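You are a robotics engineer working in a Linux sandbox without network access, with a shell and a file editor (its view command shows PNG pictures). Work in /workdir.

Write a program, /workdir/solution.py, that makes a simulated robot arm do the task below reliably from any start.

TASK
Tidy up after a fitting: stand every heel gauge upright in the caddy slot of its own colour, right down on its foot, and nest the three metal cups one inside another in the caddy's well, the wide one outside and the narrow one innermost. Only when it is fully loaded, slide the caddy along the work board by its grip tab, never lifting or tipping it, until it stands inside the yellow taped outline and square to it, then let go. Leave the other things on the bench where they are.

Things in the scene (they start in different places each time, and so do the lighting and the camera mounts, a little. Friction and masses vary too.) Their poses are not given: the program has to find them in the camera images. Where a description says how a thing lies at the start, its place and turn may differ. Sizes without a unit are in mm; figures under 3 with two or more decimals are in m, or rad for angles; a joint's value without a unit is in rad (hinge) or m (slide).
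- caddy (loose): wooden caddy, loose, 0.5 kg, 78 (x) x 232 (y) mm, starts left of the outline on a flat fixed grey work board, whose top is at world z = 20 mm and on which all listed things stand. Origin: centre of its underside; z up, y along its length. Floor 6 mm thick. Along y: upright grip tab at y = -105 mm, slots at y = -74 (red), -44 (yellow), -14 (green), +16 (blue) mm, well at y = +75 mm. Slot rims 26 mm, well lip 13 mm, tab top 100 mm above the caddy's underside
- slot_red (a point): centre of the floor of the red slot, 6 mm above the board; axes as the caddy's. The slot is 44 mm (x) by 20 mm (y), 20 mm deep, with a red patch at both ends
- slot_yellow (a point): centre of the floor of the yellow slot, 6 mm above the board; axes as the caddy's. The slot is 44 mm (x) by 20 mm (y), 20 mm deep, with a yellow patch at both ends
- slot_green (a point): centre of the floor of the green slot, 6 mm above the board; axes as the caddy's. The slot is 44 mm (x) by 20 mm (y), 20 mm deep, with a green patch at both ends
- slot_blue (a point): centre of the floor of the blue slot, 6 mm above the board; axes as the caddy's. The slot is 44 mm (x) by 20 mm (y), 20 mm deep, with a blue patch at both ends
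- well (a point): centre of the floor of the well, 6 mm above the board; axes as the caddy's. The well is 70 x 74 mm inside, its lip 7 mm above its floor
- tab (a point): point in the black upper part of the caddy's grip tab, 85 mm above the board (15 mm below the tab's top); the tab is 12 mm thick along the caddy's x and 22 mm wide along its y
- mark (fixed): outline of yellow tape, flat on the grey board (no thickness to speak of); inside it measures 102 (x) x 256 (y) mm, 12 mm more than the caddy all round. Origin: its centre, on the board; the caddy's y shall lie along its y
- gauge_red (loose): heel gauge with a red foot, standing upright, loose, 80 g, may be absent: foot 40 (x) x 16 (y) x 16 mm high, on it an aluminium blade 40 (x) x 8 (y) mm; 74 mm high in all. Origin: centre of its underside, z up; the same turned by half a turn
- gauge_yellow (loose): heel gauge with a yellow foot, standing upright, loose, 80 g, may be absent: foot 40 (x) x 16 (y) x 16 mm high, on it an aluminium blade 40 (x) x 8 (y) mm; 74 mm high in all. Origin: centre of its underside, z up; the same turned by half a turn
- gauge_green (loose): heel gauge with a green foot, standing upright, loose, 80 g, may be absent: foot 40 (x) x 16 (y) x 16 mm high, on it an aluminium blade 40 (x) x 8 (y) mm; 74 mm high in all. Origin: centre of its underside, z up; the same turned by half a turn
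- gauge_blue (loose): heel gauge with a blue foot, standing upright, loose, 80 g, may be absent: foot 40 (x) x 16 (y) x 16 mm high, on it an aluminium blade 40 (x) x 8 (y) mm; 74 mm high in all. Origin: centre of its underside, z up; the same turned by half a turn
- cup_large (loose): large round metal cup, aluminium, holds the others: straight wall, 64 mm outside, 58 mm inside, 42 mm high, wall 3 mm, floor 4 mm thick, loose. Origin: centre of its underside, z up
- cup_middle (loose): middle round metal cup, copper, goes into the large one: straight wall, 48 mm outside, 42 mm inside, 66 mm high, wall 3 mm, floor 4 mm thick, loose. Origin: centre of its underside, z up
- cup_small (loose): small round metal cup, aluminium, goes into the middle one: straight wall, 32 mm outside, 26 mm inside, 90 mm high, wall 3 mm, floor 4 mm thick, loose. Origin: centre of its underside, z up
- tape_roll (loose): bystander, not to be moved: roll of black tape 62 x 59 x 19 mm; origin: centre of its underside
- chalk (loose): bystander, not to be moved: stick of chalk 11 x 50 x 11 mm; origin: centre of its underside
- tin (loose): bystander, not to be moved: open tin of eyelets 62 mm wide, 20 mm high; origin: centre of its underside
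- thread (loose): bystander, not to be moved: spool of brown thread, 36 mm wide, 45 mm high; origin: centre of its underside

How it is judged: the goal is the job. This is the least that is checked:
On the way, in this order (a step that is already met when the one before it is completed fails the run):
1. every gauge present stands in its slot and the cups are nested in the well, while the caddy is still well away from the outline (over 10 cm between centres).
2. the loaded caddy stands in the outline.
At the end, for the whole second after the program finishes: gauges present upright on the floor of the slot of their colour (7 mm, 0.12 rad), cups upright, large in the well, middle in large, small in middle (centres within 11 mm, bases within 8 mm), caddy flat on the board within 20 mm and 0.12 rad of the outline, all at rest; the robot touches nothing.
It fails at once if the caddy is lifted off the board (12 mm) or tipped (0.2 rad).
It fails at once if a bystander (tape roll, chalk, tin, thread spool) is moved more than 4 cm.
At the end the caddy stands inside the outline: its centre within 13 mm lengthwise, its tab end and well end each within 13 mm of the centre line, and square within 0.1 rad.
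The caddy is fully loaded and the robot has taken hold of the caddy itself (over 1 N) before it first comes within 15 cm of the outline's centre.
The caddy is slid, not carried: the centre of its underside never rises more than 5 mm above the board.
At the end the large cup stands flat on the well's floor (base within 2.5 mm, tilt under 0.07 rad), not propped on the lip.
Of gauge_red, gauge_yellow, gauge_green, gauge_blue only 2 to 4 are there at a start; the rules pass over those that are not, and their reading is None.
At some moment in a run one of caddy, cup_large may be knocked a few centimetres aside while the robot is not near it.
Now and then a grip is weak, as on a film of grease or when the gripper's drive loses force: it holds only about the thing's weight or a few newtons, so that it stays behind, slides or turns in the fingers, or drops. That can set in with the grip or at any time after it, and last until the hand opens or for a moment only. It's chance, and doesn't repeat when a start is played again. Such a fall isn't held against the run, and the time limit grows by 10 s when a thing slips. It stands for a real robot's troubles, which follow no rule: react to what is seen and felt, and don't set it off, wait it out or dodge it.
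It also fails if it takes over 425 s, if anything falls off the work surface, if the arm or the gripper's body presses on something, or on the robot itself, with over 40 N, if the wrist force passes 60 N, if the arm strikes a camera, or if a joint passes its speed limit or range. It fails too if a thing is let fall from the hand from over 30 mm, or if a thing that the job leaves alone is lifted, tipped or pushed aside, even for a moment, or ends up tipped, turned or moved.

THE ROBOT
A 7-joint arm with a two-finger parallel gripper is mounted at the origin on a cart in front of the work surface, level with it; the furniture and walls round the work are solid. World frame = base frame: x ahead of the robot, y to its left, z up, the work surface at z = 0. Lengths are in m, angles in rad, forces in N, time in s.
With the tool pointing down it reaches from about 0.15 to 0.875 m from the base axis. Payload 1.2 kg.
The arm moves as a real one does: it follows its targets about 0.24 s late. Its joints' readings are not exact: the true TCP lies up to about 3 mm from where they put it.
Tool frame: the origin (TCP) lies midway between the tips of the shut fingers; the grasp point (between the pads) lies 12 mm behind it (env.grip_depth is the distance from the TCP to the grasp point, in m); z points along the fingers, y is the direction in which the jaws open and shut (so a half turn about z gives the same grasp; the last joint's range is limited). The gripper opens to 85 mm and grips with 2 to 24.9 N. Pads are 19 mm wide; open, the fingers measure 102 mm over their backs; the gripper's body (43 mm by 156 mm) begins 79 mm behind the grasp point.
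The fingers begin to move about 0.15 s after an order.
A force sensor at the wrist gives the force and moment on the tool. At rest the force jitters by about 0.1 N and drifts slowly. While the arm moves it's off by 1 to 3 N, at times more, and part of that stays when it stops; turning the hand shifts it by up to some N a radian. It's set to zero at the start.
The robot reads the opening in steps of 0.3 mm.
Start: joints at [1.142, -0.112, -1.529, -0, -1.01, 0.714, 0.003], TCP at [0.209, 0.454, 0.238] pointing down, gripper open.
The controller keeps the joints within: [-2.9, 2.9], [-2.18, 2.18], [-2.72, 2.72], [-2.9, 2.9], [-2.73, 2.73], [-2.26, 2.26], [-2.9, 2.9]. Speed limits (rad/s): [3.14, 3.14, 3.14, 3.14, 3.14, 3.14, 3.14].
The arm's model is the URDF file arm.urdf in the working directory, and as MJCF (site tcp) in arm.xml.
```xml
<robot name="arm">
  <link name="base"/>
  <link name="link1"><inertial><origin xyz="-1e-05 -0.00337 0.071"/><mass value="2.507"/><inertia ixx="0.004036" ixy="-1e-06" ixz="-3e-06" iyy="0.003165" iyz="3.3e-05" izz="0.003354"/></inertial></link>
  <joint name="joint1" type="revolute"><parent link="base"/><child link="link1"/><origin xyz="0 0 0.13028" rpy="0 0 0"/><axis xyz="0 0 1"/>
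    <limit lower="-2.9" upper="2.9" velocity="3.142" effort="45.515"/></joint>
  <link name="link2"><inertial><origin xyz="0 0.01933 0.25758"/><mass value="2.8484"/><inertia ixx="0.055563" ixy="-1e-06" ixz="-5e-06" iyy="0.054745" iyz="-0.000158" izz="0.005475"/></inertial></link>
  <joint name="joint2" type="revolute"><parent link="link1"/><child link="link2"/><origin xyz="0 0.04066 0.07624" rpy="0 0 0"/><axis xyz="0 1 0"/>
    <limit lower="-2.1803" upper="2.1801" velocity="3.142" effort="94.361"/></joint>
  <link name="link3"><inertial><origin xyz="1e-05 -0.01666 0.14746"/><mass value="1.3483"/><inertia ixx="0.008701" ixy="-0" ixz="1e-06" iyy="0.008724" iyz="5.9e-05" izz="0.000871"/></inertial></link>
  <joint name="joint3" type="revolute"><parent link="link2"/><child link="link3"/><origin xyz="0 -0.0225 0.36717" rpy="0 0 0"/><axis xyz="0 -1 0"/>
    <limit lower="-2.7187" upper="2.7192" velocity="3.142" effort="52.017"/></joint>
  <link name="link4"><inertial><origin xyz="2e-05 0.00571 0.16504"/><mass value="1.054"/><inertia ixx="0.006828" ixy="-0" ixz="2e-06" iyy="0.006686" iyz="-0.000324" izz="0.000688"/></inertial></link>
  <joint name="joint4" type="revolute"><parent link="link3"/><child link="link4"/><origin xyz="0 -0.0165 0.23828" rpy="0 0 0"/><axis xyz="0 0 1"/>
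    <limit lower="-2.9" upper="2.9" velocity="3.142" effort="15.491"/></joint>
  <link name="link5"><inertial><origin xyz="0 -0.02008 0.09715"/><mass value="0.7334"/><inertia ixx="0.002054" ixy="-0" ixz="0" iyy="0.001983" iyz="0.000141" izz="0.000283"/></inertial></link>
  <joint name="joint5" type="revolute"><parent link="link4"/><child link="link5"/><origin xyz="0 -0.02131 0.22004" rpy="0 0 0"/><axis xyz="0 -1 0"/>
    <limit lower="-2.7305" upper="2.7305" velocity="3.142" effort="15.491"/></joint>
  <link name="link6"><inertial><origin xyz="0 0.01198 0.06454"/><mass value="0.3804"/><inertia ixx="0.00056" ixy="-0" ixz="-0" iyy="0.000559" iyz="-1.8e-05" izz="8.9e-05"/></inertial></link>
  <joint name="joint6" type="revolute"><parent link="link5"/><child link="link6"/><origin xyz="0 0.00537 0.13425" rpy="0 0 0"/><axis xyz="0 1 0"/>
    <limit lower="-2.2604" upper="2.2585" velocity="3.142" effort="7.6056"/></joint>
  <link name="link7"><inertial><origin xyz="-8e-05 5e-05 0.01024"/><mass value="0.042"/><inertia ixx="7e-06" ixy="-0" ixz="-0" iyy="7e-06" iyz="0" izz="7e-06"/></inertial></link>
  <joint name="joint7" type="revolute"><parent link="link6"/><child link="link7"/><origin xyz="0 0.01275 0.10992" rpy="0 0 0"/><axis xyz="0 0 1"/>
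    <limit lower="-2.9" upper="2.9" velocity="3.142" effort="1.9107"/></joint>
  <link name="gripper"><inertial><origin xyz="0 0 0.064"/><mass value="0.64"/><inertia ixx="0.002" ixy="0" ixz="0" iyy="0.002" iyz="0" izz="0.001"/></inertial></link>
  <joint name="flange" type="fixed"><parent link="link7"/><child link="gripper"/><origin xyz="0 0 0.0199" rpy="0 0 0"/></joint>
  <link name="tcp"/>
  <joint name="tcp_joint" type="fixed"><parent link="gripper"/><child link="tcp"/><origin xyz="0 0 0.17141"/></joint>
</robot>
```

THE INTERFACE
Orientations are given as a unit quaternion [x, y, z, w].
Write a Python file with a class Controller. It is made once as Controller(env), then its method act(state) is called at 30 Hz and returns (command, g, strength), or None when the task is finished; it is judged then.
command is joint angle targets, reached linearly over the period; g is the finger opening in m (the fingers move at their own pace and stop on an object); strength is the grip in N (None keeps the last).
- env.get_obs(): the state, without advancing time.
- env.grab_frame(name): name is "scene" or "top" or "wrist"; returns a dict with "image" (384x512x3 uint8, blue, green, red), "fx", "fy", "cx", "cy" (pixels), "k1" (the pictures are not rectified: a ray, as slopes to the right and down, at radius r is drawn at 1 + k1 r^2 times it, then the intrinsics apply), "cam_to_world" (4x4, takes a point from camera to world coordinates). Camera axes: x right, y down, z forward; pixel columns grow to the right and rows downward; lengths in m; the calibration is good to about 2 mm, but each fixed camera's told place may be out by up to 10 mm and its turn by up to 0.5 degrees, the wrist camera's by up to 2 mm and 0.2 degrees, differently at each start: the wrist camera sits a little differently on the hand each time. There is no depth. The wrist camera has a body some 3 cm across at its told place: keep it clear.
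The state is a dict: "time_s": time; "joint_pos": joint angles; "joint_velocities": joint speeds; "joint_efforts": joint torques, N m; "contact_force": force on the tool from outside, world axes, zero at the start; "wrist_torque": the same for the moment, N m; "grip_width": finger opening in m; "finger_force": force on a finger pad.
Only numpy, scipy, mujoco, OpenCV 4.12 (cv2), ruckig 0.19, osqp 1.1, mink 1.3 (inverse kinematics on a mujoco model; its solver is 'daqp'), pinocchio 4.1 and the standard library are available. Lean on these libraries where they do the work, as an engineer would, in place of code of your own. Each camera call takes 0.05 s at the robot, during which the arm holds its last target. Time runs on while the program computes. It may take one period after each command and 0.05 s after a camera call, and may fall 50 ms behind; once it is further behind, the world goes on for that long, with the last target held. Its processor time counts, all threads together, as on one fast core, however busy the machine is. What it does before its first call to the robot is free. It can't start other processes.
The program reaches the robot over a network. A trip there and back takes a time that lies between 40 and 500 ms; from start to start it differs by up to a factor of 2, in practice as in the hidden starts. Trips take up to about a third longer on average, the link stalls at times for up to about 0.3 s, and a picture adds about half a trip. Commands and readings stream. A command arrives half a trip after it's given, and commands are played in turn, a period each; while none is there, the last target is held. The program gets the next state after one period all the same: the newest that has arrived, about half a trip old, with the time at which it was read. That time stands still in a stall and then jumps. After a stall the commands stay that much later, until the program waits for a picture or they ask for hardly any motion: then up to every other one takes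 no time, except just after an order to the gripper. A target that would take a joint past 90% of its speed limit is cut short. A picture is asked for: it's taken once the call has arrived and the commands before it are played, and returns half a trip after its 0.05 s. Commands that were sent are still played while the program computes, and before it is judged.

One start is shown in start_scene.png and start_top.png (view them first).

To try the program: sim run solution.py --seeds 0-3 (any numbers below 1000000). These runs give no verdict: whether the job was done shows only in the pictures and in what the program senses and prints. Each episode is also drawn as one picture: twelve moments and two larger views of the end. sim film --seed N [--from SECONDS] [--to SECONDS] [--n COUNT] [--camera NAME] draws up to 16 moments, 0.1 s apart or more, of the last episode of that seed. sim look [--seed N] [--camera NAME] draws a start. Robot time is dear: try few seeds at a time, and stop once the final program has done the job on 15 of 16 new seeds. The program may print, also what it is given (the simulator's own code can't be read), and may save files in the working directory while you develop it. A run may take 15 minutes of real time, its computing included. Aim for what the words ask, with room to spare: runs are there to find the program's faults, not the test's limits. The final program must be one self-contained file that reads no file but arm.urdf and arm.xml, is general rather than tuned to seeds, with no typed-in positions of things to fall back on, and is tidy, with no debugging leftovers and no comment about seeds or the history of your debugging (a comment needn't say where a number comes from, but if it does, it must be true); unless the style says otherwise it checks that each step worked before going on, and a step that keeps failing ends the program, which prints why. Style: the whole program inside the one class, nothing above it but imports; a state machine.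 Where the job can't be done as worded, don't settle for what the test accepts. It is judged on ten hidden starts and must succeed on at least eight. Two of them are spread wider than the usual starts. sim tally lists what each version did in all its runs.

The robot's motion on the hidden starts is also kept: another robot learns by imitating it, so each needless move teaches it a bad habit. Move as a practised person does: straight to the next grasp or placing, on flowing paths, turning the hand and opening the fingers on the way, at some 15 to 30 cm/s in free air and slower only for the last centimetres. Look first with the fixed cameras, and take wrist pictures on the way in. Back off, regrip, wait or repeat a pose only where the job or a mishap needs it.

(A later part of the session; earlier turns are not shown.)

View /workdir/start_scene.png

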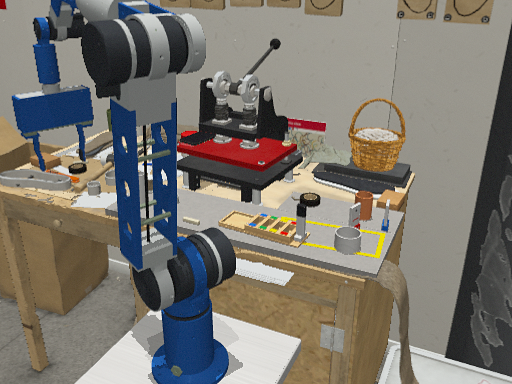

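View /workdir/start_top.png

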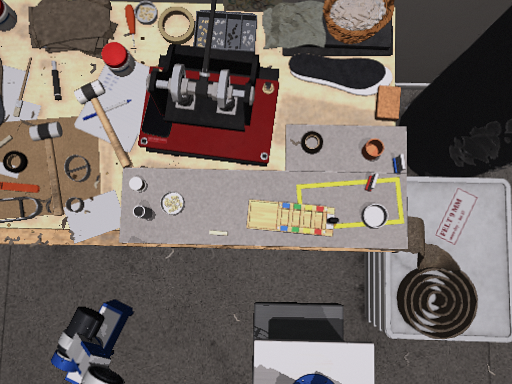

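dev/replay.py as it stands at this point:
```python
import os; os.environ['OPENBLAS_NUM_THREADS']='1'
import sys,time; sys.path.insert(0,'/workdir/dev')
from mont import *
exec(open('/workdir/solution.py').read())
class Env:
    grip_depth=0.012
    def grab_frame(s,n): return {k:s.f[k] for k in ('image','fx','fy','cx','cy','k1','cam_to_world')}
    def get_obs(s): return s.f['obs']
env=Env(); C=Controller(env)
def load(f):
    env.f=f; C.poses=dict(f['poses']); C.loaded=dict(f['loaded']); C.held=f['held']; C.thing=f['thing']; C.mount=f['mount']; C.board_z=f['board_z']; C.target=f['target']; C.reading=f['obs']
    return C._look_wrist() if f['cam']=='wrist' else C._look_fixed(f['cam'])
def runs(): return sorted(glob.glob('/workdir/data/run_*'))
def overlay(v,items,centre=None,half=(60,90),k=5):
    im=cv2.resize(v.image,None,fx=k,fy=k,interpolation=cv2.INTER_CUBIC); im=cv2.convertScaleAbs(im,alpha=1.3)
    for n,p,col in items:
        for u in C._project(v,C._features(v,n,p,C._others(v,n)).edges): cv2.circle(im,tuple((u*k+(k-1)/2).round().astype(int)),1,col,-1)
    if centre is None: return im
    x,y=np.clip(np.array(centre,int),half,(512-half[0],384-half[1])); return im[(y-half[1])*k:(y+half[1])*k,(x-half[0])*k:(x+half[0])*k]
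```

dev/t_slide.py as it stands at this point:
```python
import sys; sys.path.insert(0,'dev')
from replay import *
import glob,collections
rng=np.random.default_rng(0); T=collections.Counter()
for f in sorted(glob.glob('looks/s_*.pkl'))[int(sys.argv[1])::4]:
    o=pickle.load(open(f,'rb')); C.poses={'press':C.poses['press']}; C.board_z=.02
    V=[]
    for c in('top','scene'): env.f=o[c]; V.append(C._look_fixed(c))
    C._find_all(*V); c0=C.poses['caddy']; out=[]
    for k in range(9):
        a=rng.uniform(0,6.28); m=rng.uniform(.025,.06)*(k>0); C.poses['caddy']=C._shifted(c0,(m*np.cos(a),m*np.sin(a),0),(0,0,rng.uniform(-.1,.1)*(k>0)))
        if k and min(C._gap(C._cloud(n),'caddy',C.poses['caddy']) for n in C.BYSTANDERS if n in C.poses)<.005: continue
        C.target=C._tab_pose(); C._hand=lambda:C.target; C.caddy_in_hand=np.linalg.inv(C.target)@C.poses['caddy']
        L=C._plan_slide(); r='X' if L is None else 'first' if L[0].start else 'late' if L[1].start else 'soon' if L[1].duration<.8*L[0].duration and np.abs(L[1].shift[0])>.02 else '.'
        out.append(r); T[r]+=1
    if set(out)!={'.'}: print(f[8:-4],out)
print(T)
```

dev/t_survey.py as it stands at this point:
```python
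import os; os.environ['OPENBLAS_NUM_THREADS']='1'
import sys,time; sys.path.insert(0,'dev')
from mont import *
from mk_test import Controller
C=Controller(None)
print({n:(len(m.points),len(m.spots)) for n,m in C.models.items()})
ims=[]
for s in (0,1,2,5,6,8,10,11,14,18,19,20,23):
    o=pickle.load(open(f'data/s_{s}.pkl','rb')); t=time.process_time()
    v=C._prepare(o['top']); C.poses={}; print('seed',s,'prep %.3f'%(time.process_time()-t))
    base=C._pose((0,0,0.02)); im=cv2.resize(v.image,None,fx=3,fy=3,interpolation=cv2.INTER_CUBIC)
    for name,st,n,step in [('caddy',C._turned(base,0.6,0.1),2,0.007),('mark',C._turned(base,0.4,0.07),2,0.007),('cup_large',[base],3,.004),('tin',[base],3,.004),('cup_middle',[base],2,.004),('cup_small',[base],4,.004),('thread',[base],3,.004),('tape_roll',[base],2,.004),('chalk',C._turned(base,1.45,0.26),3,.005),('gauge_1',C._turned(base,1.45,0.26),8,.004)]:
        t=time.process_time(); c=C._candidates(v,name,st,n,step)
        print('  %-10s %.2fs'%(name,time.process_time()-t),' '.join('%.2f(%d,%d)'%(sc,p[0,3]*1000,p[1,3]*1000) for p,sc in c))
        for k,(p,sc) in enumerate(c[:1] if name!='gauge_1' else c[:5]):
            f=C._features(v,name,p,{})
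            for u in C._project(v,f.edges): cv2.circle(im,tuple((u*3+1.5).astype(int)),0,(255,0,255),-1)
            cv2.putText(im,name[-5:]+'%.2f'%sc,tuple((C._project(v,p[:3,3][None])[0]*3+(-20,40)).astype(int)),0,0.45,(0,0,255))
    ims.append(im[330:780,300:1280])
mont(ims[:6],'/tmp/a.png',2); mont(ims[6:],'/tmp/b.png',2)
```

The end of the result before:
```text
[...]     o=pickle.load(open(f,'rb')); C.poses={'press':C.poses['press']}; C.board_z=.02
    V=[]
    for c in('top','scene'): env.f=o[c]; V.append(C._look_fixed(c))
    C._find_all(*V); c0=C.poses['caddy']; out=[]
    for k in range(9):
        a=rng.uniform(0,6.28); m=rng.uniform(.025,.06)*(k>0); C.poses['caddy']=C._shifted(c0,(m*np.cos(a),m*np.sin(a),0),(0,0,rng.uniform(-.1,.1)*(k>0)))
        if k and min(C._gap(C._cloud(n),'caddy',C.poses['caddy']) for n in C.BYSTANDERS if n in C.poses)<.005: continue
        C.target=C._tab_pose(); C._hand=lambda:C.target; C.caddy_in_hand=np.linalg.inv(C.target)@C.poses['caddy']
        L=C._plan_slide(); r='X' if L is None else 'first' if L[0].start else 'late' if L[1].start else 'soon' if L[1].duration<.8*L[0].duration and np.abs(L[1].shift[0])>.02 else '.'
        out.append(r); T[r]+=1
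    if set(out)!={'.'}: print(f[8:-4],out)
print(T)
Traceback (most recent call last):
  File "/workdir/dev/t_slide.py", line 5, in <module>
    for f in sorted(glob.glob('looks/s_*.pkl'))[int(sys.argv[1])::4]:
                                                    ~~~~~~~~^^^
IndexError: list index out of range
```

```bash
cd /workdir && cat > dev/t_intr.py <<'E'
import sys; sys.path.insert(0,'dev')
from replay import *
import glob
for f in sorted(glob.glob('looks/s_*.pkl'))[int(sys.argv[1])::4]:
    o=pickle.load(open(f,'rb')); C.poses={'press':C.poses['press']}; C.board_z=.02
    V=[]
    for c in('top','scene'): env.f=o[c]; V.append(C._look_fixed(c))
    C._find_all(*V); m=C.poses['mark']
    g={n:(np.abs(C._apply(np.linalg.inv(m),C._cloud(n))[:,:2])-(.039,.116)).max(axis=1).min() for n in C.BYSTANDERS if n in C.poses}
    n=min(g,key=g.get)
    C.target=C._tab_pose(); C._hand=lambda:C.target; C.caddy_in_hand=np.linalg.inv(C.target)@C.poses['caddy']
    print('%.0f'%(g[n]*1e3),f[8:-4],n,np.round(C._apply(np.linalg.inv(m),C.poses[n][:3,3])[:2]*1e3),'X' if C._plan_slide() is None else '.', 'dist %.0f'%(1e3*np.linalg.norm((m-C.poses['caddy'])[:2,3])))
E
(for a in 0 1 2 3; do python dev/t_intr.py $a > /tmp/i$a.txt & done; wait); cat /tmp/i?.txt | sort -n | head -14; grep -c X /tmp/i?.txt; cat /tmp/i?.txt | awk '{print $NF}' | sort -n | sed -n '1,4p;$p'
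```

```text
-39 344 tape_roll [17. 71.] X dist 279
-32 333 tape_roll [37. 40.] X dist 250
-29 372 tape_roll [40. 25.] X dist 241
19 350 tape_roll [ 67. 163.] . dist 274
26 316 tape_roll [95.  2.] . dist 296
26 340 tape_roll [ 95. 110.] . dist 204
26 370 tape_roll [95. 58.] . dist 300
34 327 tape_roll [ 85. 177.] . dist 169
38 339 tape_roll [106.   9.] . dist 199
40 318 tape_roll [108.   4.] . dist 275
45 361 tape_roll [114. 112.] . dist 198
58 23 tape_roll [127.  65.] . dist 262
67 352 tape_roll [136. 106.] . dist 221
69 300 tape_roll [138. 108.] . dist 171
/tmp/i0.txt:0
/tmp/i1.txt:0
/tmp/i2.txt:2
/tmp/i3.txt:1
120
140
140
150
348
```

```bash
cd /workdir && cat /tmp/i?.txt | awk '{print $NF,$2}' | sort -n | head -16; python - <<'E'
import cv2,numpy as np,subprocess
L=[l.split() for a in range(4) for l in open(f'/tmp/i{a}.txt')]
L.sort(key=lambda l:int(l[-1]))
S=[l[1] for l in L[:4]]+['344','333']
ims=[cv2.imread(f'looks/o_{s}.png') for s in S]
cv2.imwrite('/tmp/a.png',np.vstack([np.hstack(ims[i:i+2]) for i in (0,2,4)]))
E
```

View /tmp/a.png

```text
120 19
140 301
140 324
150 345
159 306
169 327
171 300
173 342
176 317
177 312
177 6
185 349
192 14
192 305
193 5
196 378
```

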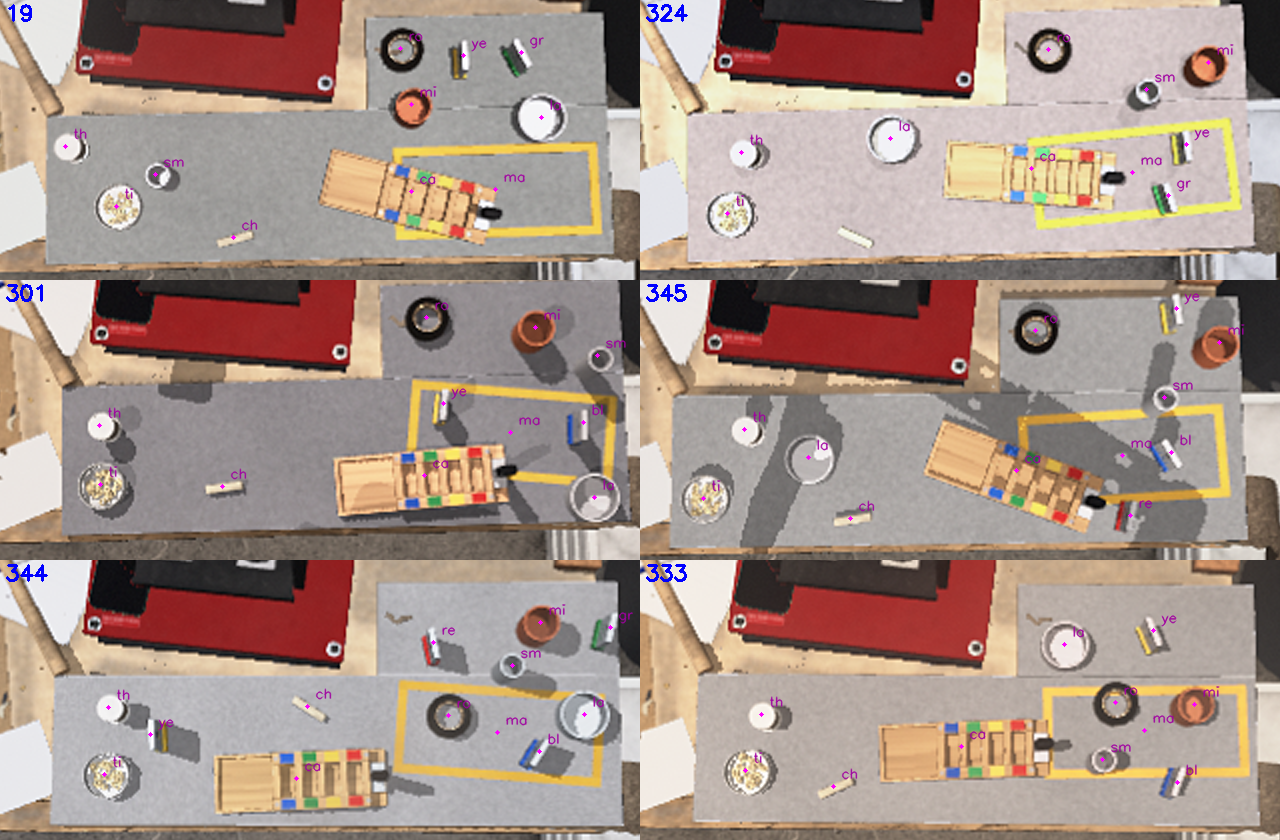

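```bash
cd /workdir && python - <<'E'
import re,ast
s=open('solution.py').read()
t=ast.parse(s)
print([type(n).__name__ for n in t.body])
c=t.body[-1]
names=[n.name for n in c.body if isinstance(n,ast.FunctionDef)]
for n in c.body:
    if isinstance(n,ast.Assign):
        for tg in n.targets: names+=[x.id for x in ast.walk(tg) if isinstance(x,ast.Name)]
names+=set(re.findall(r'self\.([a-z_]+)\b',s))
print('rare',[n for n in set(names) if len(re.findall(r'\b'+n+r'\b',s))<2])
for f in ast.walk(c):
    if isinstance(f,ast.FunctionDef):
        st={x.id for x in ast.walk(f) if isinstance(x,ast.Name) and isinstance(x.ctx,ast.Store)}|{a.arg for a in f.args.args}
        ld={x.id for x in ast.walk(f) if isinstance(x,ast.Name) and isinstance(x.ctx,ast.Load)}
        if st-ld-{'_'}: print(f.name,st-ld-{'_'})
print(re.findall(r'(?i).*(?:seed|debug|todo|pickle|open\(["f]).*',s))
E
grep -n "#" solution.py | grep -v -- '-----' | cut -c1-150 | tail -22; sed -n 360,440p solution.py
```

```text
['Import', 'ImportFrom', 'Import', 'Import', 'Import', 'Import', 'Import', 'ImportFrom', 'ImportFrom', 'ImportFrom', 'ClassDef']
rare ['__init__', 'act']
[]
71:    DRAG_YIELD = 0.002          # how far the hand trails its target when it drags the caddy
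72:    BEARING_FORCE = 1.0         # with which the hand bears down on the caddy meanwhile
73:    GIVE = 0.0005               # how far its height yields to more or less than that, in m per N
92:        self.reading = None             # the newest state from the robot
93:        self.target = None              # where the hand is told to be
94:        self.mount = None               # the wrist camera in the hand's frame
96:        self.board_z = self.BOARD_Z     # the board's height as the wrist camera sees it
98:        self.wanted = []                # the things to load
99:        self.loaded = {}                # those in place, with their poses in the caddy's frame
100:        self.thing = None               # the one in work
101:        self.held = None                # its pose in the hand's frame while it is gripped
102:        self.taken_from = None          # and where it was picked up
103:        self.caddy_in_hand = None       # the caddy's pose in the hand's frame while the tab is gripped
104:        self.unloaded_force = 0.0       # the upward force on the hand just before that grip
105:        self.width = 0.0                # of what the fingers last closed on
106:        self.slipped_at = None          # where the hand was when that was felt to be gone
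107:        self.seen = set()               # the things that the wrist camera has confirmed
108:        self.cleared = set()            # those that were missed, but then found to be in their place
109:        self.last_known = {}            # where to start looking for those that have gone astray
728:        # In the hand's shadow a shiny top looks like any other metal.
1080:        # The margin is not needed until the hand has begun to move sideways.
1190:                        ledge = part.side in self.SLOT_Y and i == 2 and w > 0       # the top of a gauge's foot
        caddy = self.poses["caddy"]
        above = self._apply(caddy, np.array((0, self.SLOT_Y["green"], self.TAB_Z + 0.05)))
        yield from self._travel(self._down(above, self._yaw(caddy)))
        view = self._look_wrist()
        if not self._find_caddy(view):
            return self._retry("cannot make out the caddy", "find_caddy")
        astray = self._check_load(view, self.wanted)
        if astray:
            return self._misplaced(astray, f"{astray} is not in its place", "choose")
        return "choose" if self._leaning() else "reach_tab"

    def _reach_tab(self):
        """Goes above the grip tab and finds the caddy and the outline from there."""
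        known = self.poses["caddy"]
        yield from self._travel(self._raised(self._tab_pose(), 0.055), self.TAB_SPAN)
        view = self._look_wrist()
        if not self._find_caddy(view):
            return self._retry("cannot make out the caddy", "find_caddy")
        self._find_mark(view)
        if np.linalg.norm((self.poses["caddy"] - known)[:2, 3]) > 0.04:
            return self._retry("the caddy has moved", "reach_tab")
        return "grasp_tab"

    def _grasp_tab(self):
        """Takes hold of the tab across its thickness, which lets the hand steer the caddy."""
        if (yield from self._lower(self._tab_pose(), 0.027, self._blocked())):
            return self._retry("the fingers hit something beside the tab", "reach_tab")
        self.unloaded_force = self._force()[2]
        if not (yield from self._close(self._width("caddy"), self.TAB_FORCE)):
            yield from self._open(self.TAB_SPAN)
            return self._retry("no firm grip on the tab", "reach_tab")
        self.caddy_in_hand = np.linalg.inv(self.target) @ self.poses["caddy"]
        return "slide"

    def _slide(self):
        """Draws the caddy along the board into the outline. The hand's height gives way so that it
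        bears lightly on the caddy, neither lifting it nor adding to the drag."""
        def watch():
            excess = self._force()[2] - self.unloaded_force - self.BEARING_FORCE
            give.shift[2] += (self.GIVE * excess - give.shift[2]) * self.PERIOD
            return self._dropped()

        legs, give = self._plan_slide(), self._leg((0, 0, 0), self.CREEP_SPEED)
        if legs is None:
            yield from self._let_go_of_tab()
            return self._give_up("the caddy cannot reach the outline without pushing a bystander")
        yield from self._play([*legs, give], watch)
        yield from self._wait(0.2)
        if self._dropped():
            hand = self._pose(self.slipped_at - self.target[:3, 3]) @ self.target @ self._pose((0.03, 0, 0))
            self._put_caddy(self._standing(hand @ self.caddy_in_hand))
            yield from self._open(self.TAB_SPAN)
            return self._retry("the tab slipped out of the fingers", "reach_tab")
        return "check_outline"

    def _check_outline(self):
        """Finds caddy and outline in one wrist picture, still holding the tab, and compares them
        once the arm has settled."""
        view = self._look_wrist()
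        expected = self._standing(view.hand @ self.caddy_in_hand)
        self._put_caddy(expected)
        if self._find_caddy(view):
            self._find_mark(view)
            firm = self._ends_apart(self.poses["caddy"], expected) < 0.006
            self.caddy_in_hand = np.linalg.inv(view.hand) @ self.poses["caddy"]
            yield from self._wait(2.0, lambda: self._still(0.015))
            self._put_caddy(self._standing(self._hand() @ self.caddy_in_hand))
            error = self._ends_apart(self.poses["caddy"], self.poses["mark"])
            if error < 0.007:
                return "leave"
            if firm and not self._dropped():
                return self._retry(f"the caddy stands {error * 1e3:.0f} mm off", "slide")
        yield from self._open(self.TAB_SPAN)
        return self._retry("the tab has shifted in the fingers", "reach_tab")

    def _leave(self):
        """Lets go of the caddy and checks from above that it has stayed in the outline."""
        if not (yield from self._let_go_of_tab()):
            return self._give_up("the fingers do not open")
        view = self._look_wrist()
        if not self._find_caddy(view):
```

```bash
cd /workdir && cp solution.py dev/v6.py && sim run solution.py --seeds 100-103 && cat dev/ends.py && python dev/ends.py 100 101 102 103
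```

View /tmp/e.png

```text
seed 100: ran (60.76 s, 2.3 s of it while the program computed)
  peaks (forces smoothed over 0.04 s; joint_speed as a share of its limit): {'wrist_N': 11.35, 'joint_speed': 0.4}
  printed:
    59.3 s: the caddy stands in the outline, within 4 mm, with cup_large, cup_middle, cup_small, gauge_red, gauge_green
seed 101: ran (86.19 s, 3.02 s of it while the program computed)
  peaks (forces smoothed over 0.04 s; joint_speed as a share of its limit): {'wrist_N': 23.65, 'joint_speed': 0.39}
  printed:
    38.3 s: gauge_red or the caddy has shifted
    55.4 s: gauge_green slipped out of the fingers
    63.2 s: gauge_green caught on the rim
    84.7 s: the caddy stands in the outline, within 4 mm, with cup_large, cup_middle, cup_small, gauge_red, gauge_yellow, gauge_green, gauge_blue
seed 102: ran (82.08 s, 2.73 s of it while the program computed)
  peaks (forces smoothed over 0.04 s; joint_speed as a share of its limit): {'wrist_N': 10.2, 'joint_speed': 0.39}
  printed:
    80.6 s: the caddy stands in the outline, within 4 mm, with cup_large, cup_middle, cup_small, gauge_red, gauge_yellow, gauge_green, gauge_blue
seed 103: ran (78.71 s, 2.62 s of it while the program computed)
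  peaks (forces smoothed over 0.04 s; joint_speed as a share of its limit): {'wrist_N': 8.41, 'joint_speed': 0.4}
  printed:
    77.2 s: the caddy stands in the outline, within 4 mm, with cup_large, cup_middle, cup_small, gauge_red, gauge_yellow, gauge_green, gauge_blue
seed 100 drawn, picture: /workdir/pics/film_42_100.png
seed 101 drawn, picture: /workdir/pics/film_42_101.png
seed 102 drawn, picture: /workdir/pics/film_42_102.png
seed 103 drawn, picture: /workdir/pics/film_42_103.png
4 run
import cv2,sys,glob,os,numpy as np
ims=[]
for s in sys.argv[1:]:
    f=max(glob.glob(f'/workdir/pics/film_*_{s}.png'),key=os.path.getmtime); im=cv2.imread(f)[675:]
    im=np.hstack([im[:,60:540],cv2.resize(im[120:345,820:1090],None,fx=2,fy=2,interpolation=cv2.INTER_CUBIC)]); cv2.putText(im,s,(10,440),0,1,(255,0,255),2); ims.append(im)
if len(ims)%2: ims.append(ims[0]*0)
cv2.imwrite('/tmp/e.png',np.vstack([np.hstack(ims[i:i+2]) for i in range(0,len(ims),2)]))
```

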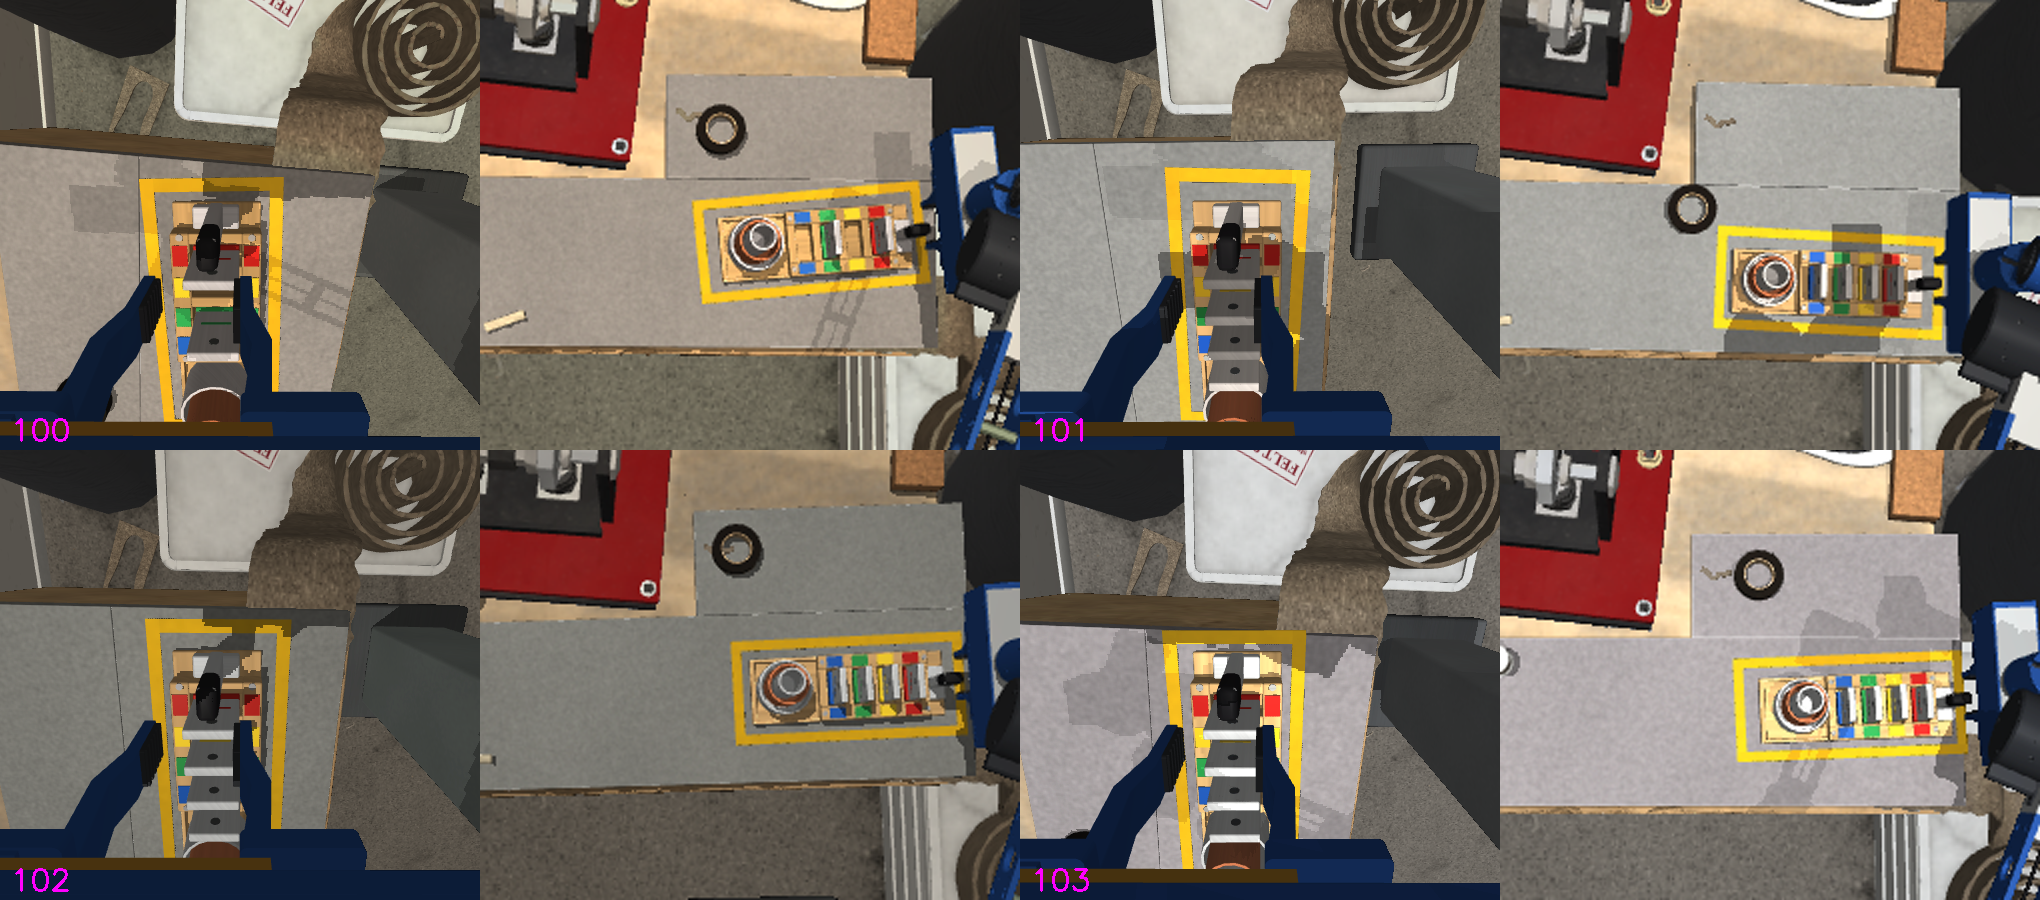

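```bash
cd /workdir && sim film --seed 101 --from 53 --to 68 --n 16 --camera wrist; cat > dev/boards.py <<'E'
import cv2,sys,glob,os,numpy as np
ims=[]
for s in sys.argv[1:]:
    f=max(glob.glob(f'/workdir/pics/film_*_{s}.png'),key=lambda f:(cv2.imread(f).shape[0]==1125,os.path.getmtime(f))); im=cv2.imread(f)[675:]
    im=cv2.resize(im[125:325,700:1110],None,fx=2.4,fy=2.4,interpolation=cv2.INTER_CUBIC); cv2.putText(im,s,(10,470),0,1,(255,0,255),2); ims.append(im)
if len(ims)%2: ims.append(ims[0]*0)
cv2.imwrite('/tmp/b.png',np.vstack([np.hstack(ims[i:i+2]) for i in range(0,len(ims),2)]))
E
python dev/boards.py 100 101 102 103; sim tally | tail -2
```

View /tmp/b.png

```text
picture: /workdir/pics/part_2_101.png
version 17, dev/run.py: 2 runs, on seeds 307,339; peak wrist force 9 N, highest fall 0 mm, largest shift of a thing to be left alone 0 mm
version 18, solution.py as it stands: 4 runs, on seeds 100-103; peak wrist force 24 N, highest fall 0 mm, largest shift of a thing to be left alone 0 mm
```

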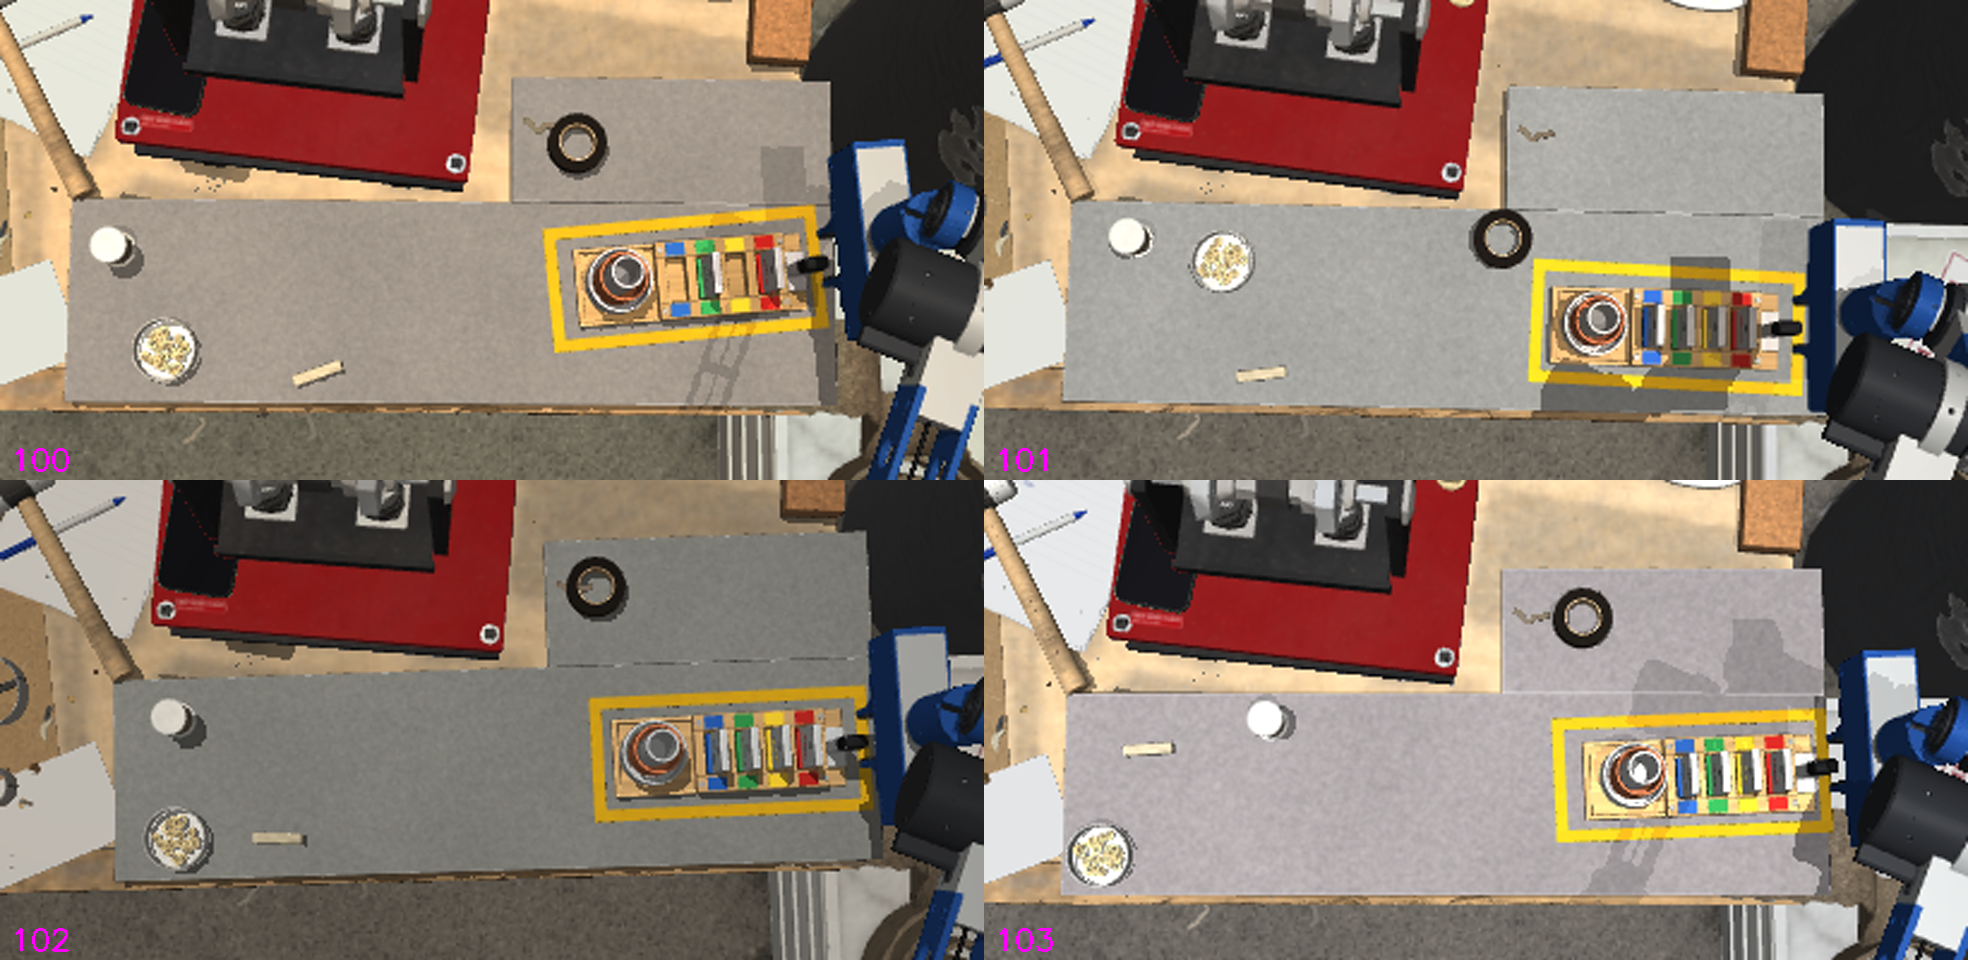

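View /workdir/pics/part_2_101.png

```bash
cd /workdir && sim film --seed 103 --from 8 --to 72 --n 16 --camera top
```

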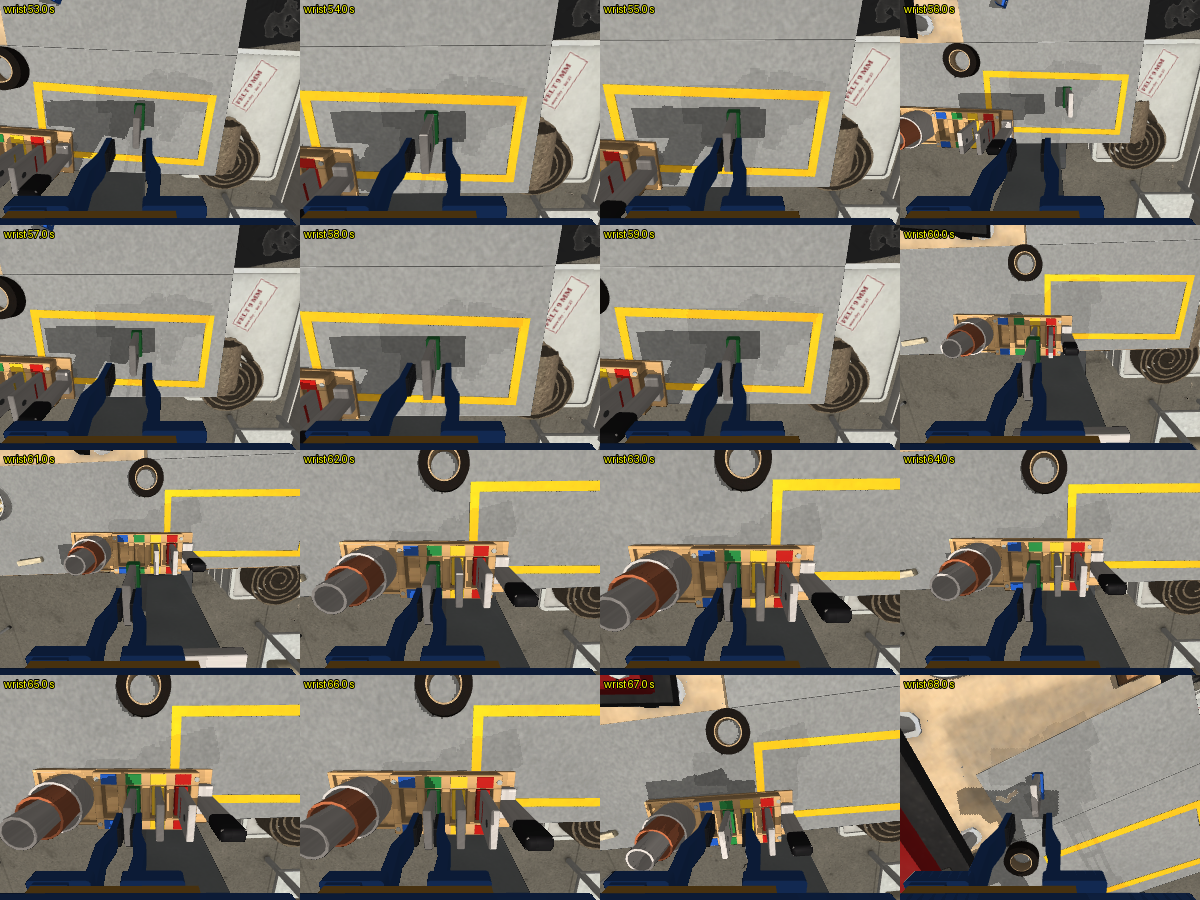

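```text
picture: /workdir/pics/part_3_103.png
```

View /workdir/pics/part_3_103.png

```bash
cd /workdir && sim run solution.py --seeds 104-107 && python dev/ends.py 104 105 106 107 && python dev/boards.py 104 105 106 107; sim tally | tail -1
```

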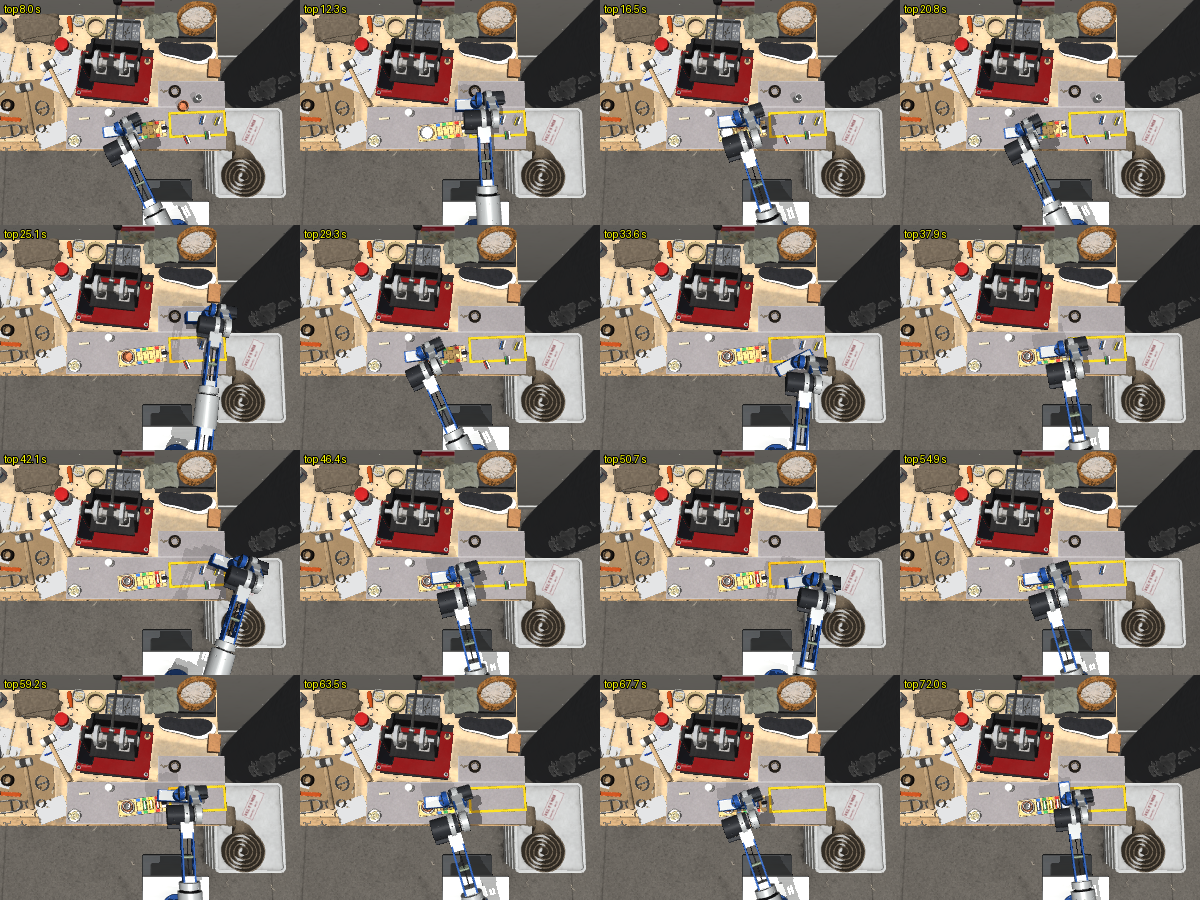

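```text
seed 104: ran (72.08 s, 2.73 s of it while the program computed)
  peaks (forces smoothed over 0.04 s; joint_speed as a share of its limit): {'wrist_N': 7.9, 'joint_speed': 0.43}
  printed:
    29.0 s: cup_small or the caddy has shifted
    70.6 s: the caddy stands in the outline, within 2 mm, with cup_large, cup_middle, cup_small, gauge_red, gauge_green, gauge_blue
seed 105: ran (73.3 s, 2.73 s of it while the program computed)
  peaks (forces smoothed over 0.04 s; joint_speed as a share of its limit): {'wrist_N': 9.78, 'joint_speed': 0.39}
  printed:
    29.4 s: cup_small or the caddy has shifted
    71.8 s: the caddy stands in the outline, within 4 mm, with cup_large, cup_middle, cup_small, gauge_red, gauge_green, gauge_blue
seed 106: ran (69.71 s, 1.64 s of it while the program computed)
  peaks (forces smoothed over 0.04 s; joint_speed as a share of its limit): {'wrist_N': 6.43, 'joint_speed': 0.24}
  printed:
    28.5 s: no firm grip on cup_small
    32.5 s: no firm grip on cup_small
    36.5 s: no firm grip on cup_small
    40.4 s: no firm grip on cup_small
    44.4 s: no firm grip on cup_small
    48.4 s: no firm grip on cup_small
    52.3 s: no firm grip on cup_small
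    56.3 s: no firm grip on cup_small
    60.3 s: no firm grip on cup_small
    64.2 s: no firm grip on cup_small
    68.2 s: stopped: no firm grip on cup_small
seed 107: ran (65.08 s, 2.28 s of it while the program computed)
  peaks (forces smoothed over 0.04 s; joint_speed as a share of its limit): {'wrist_N': 7.83, 'joint_speed': 0.46}
  printed:
    63.6 s: the caddy stands in the outline, within 2 mm, with cup_large, cup_middle, cup_small, gauge_green, gauge_blue
seed 104 drawn, picture: /workdir/pics/film_46_104.png
seed 105 drawn, picture: /workdir/pics/film_46_105.png
seed 106 drawn, picture: /workdir/pics/film_46_106.png
seed 107 drawn, picture: /workdir/pics/film_46_107.png
4 run
version 18, solution.py as it stands: 8 runs, on seeds 100-107; peak wrist force 24 N, highest fall 0 mm, largest shift of a thing to be left alone 0 mm
```

View /workdir/pics/film_46_106.png

```bash
cd /workdir && sim film --seed 106 --from 23 --to 30.5 --n 16 --camera wrist
```

View /tmp/b.png

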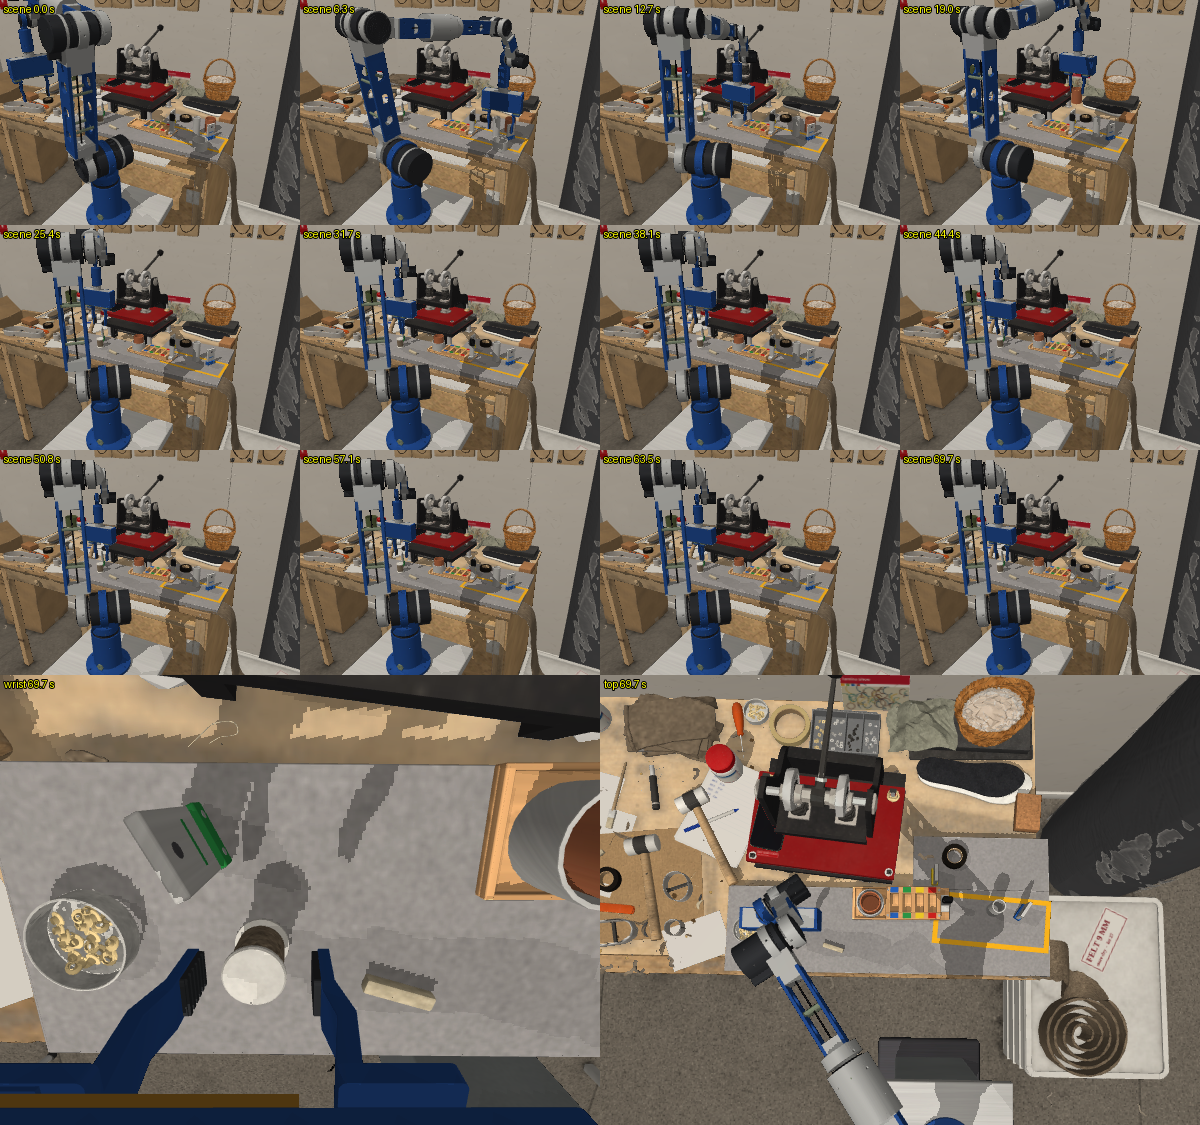

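```text
picture: /workdir/pics/part_4_106.png
```

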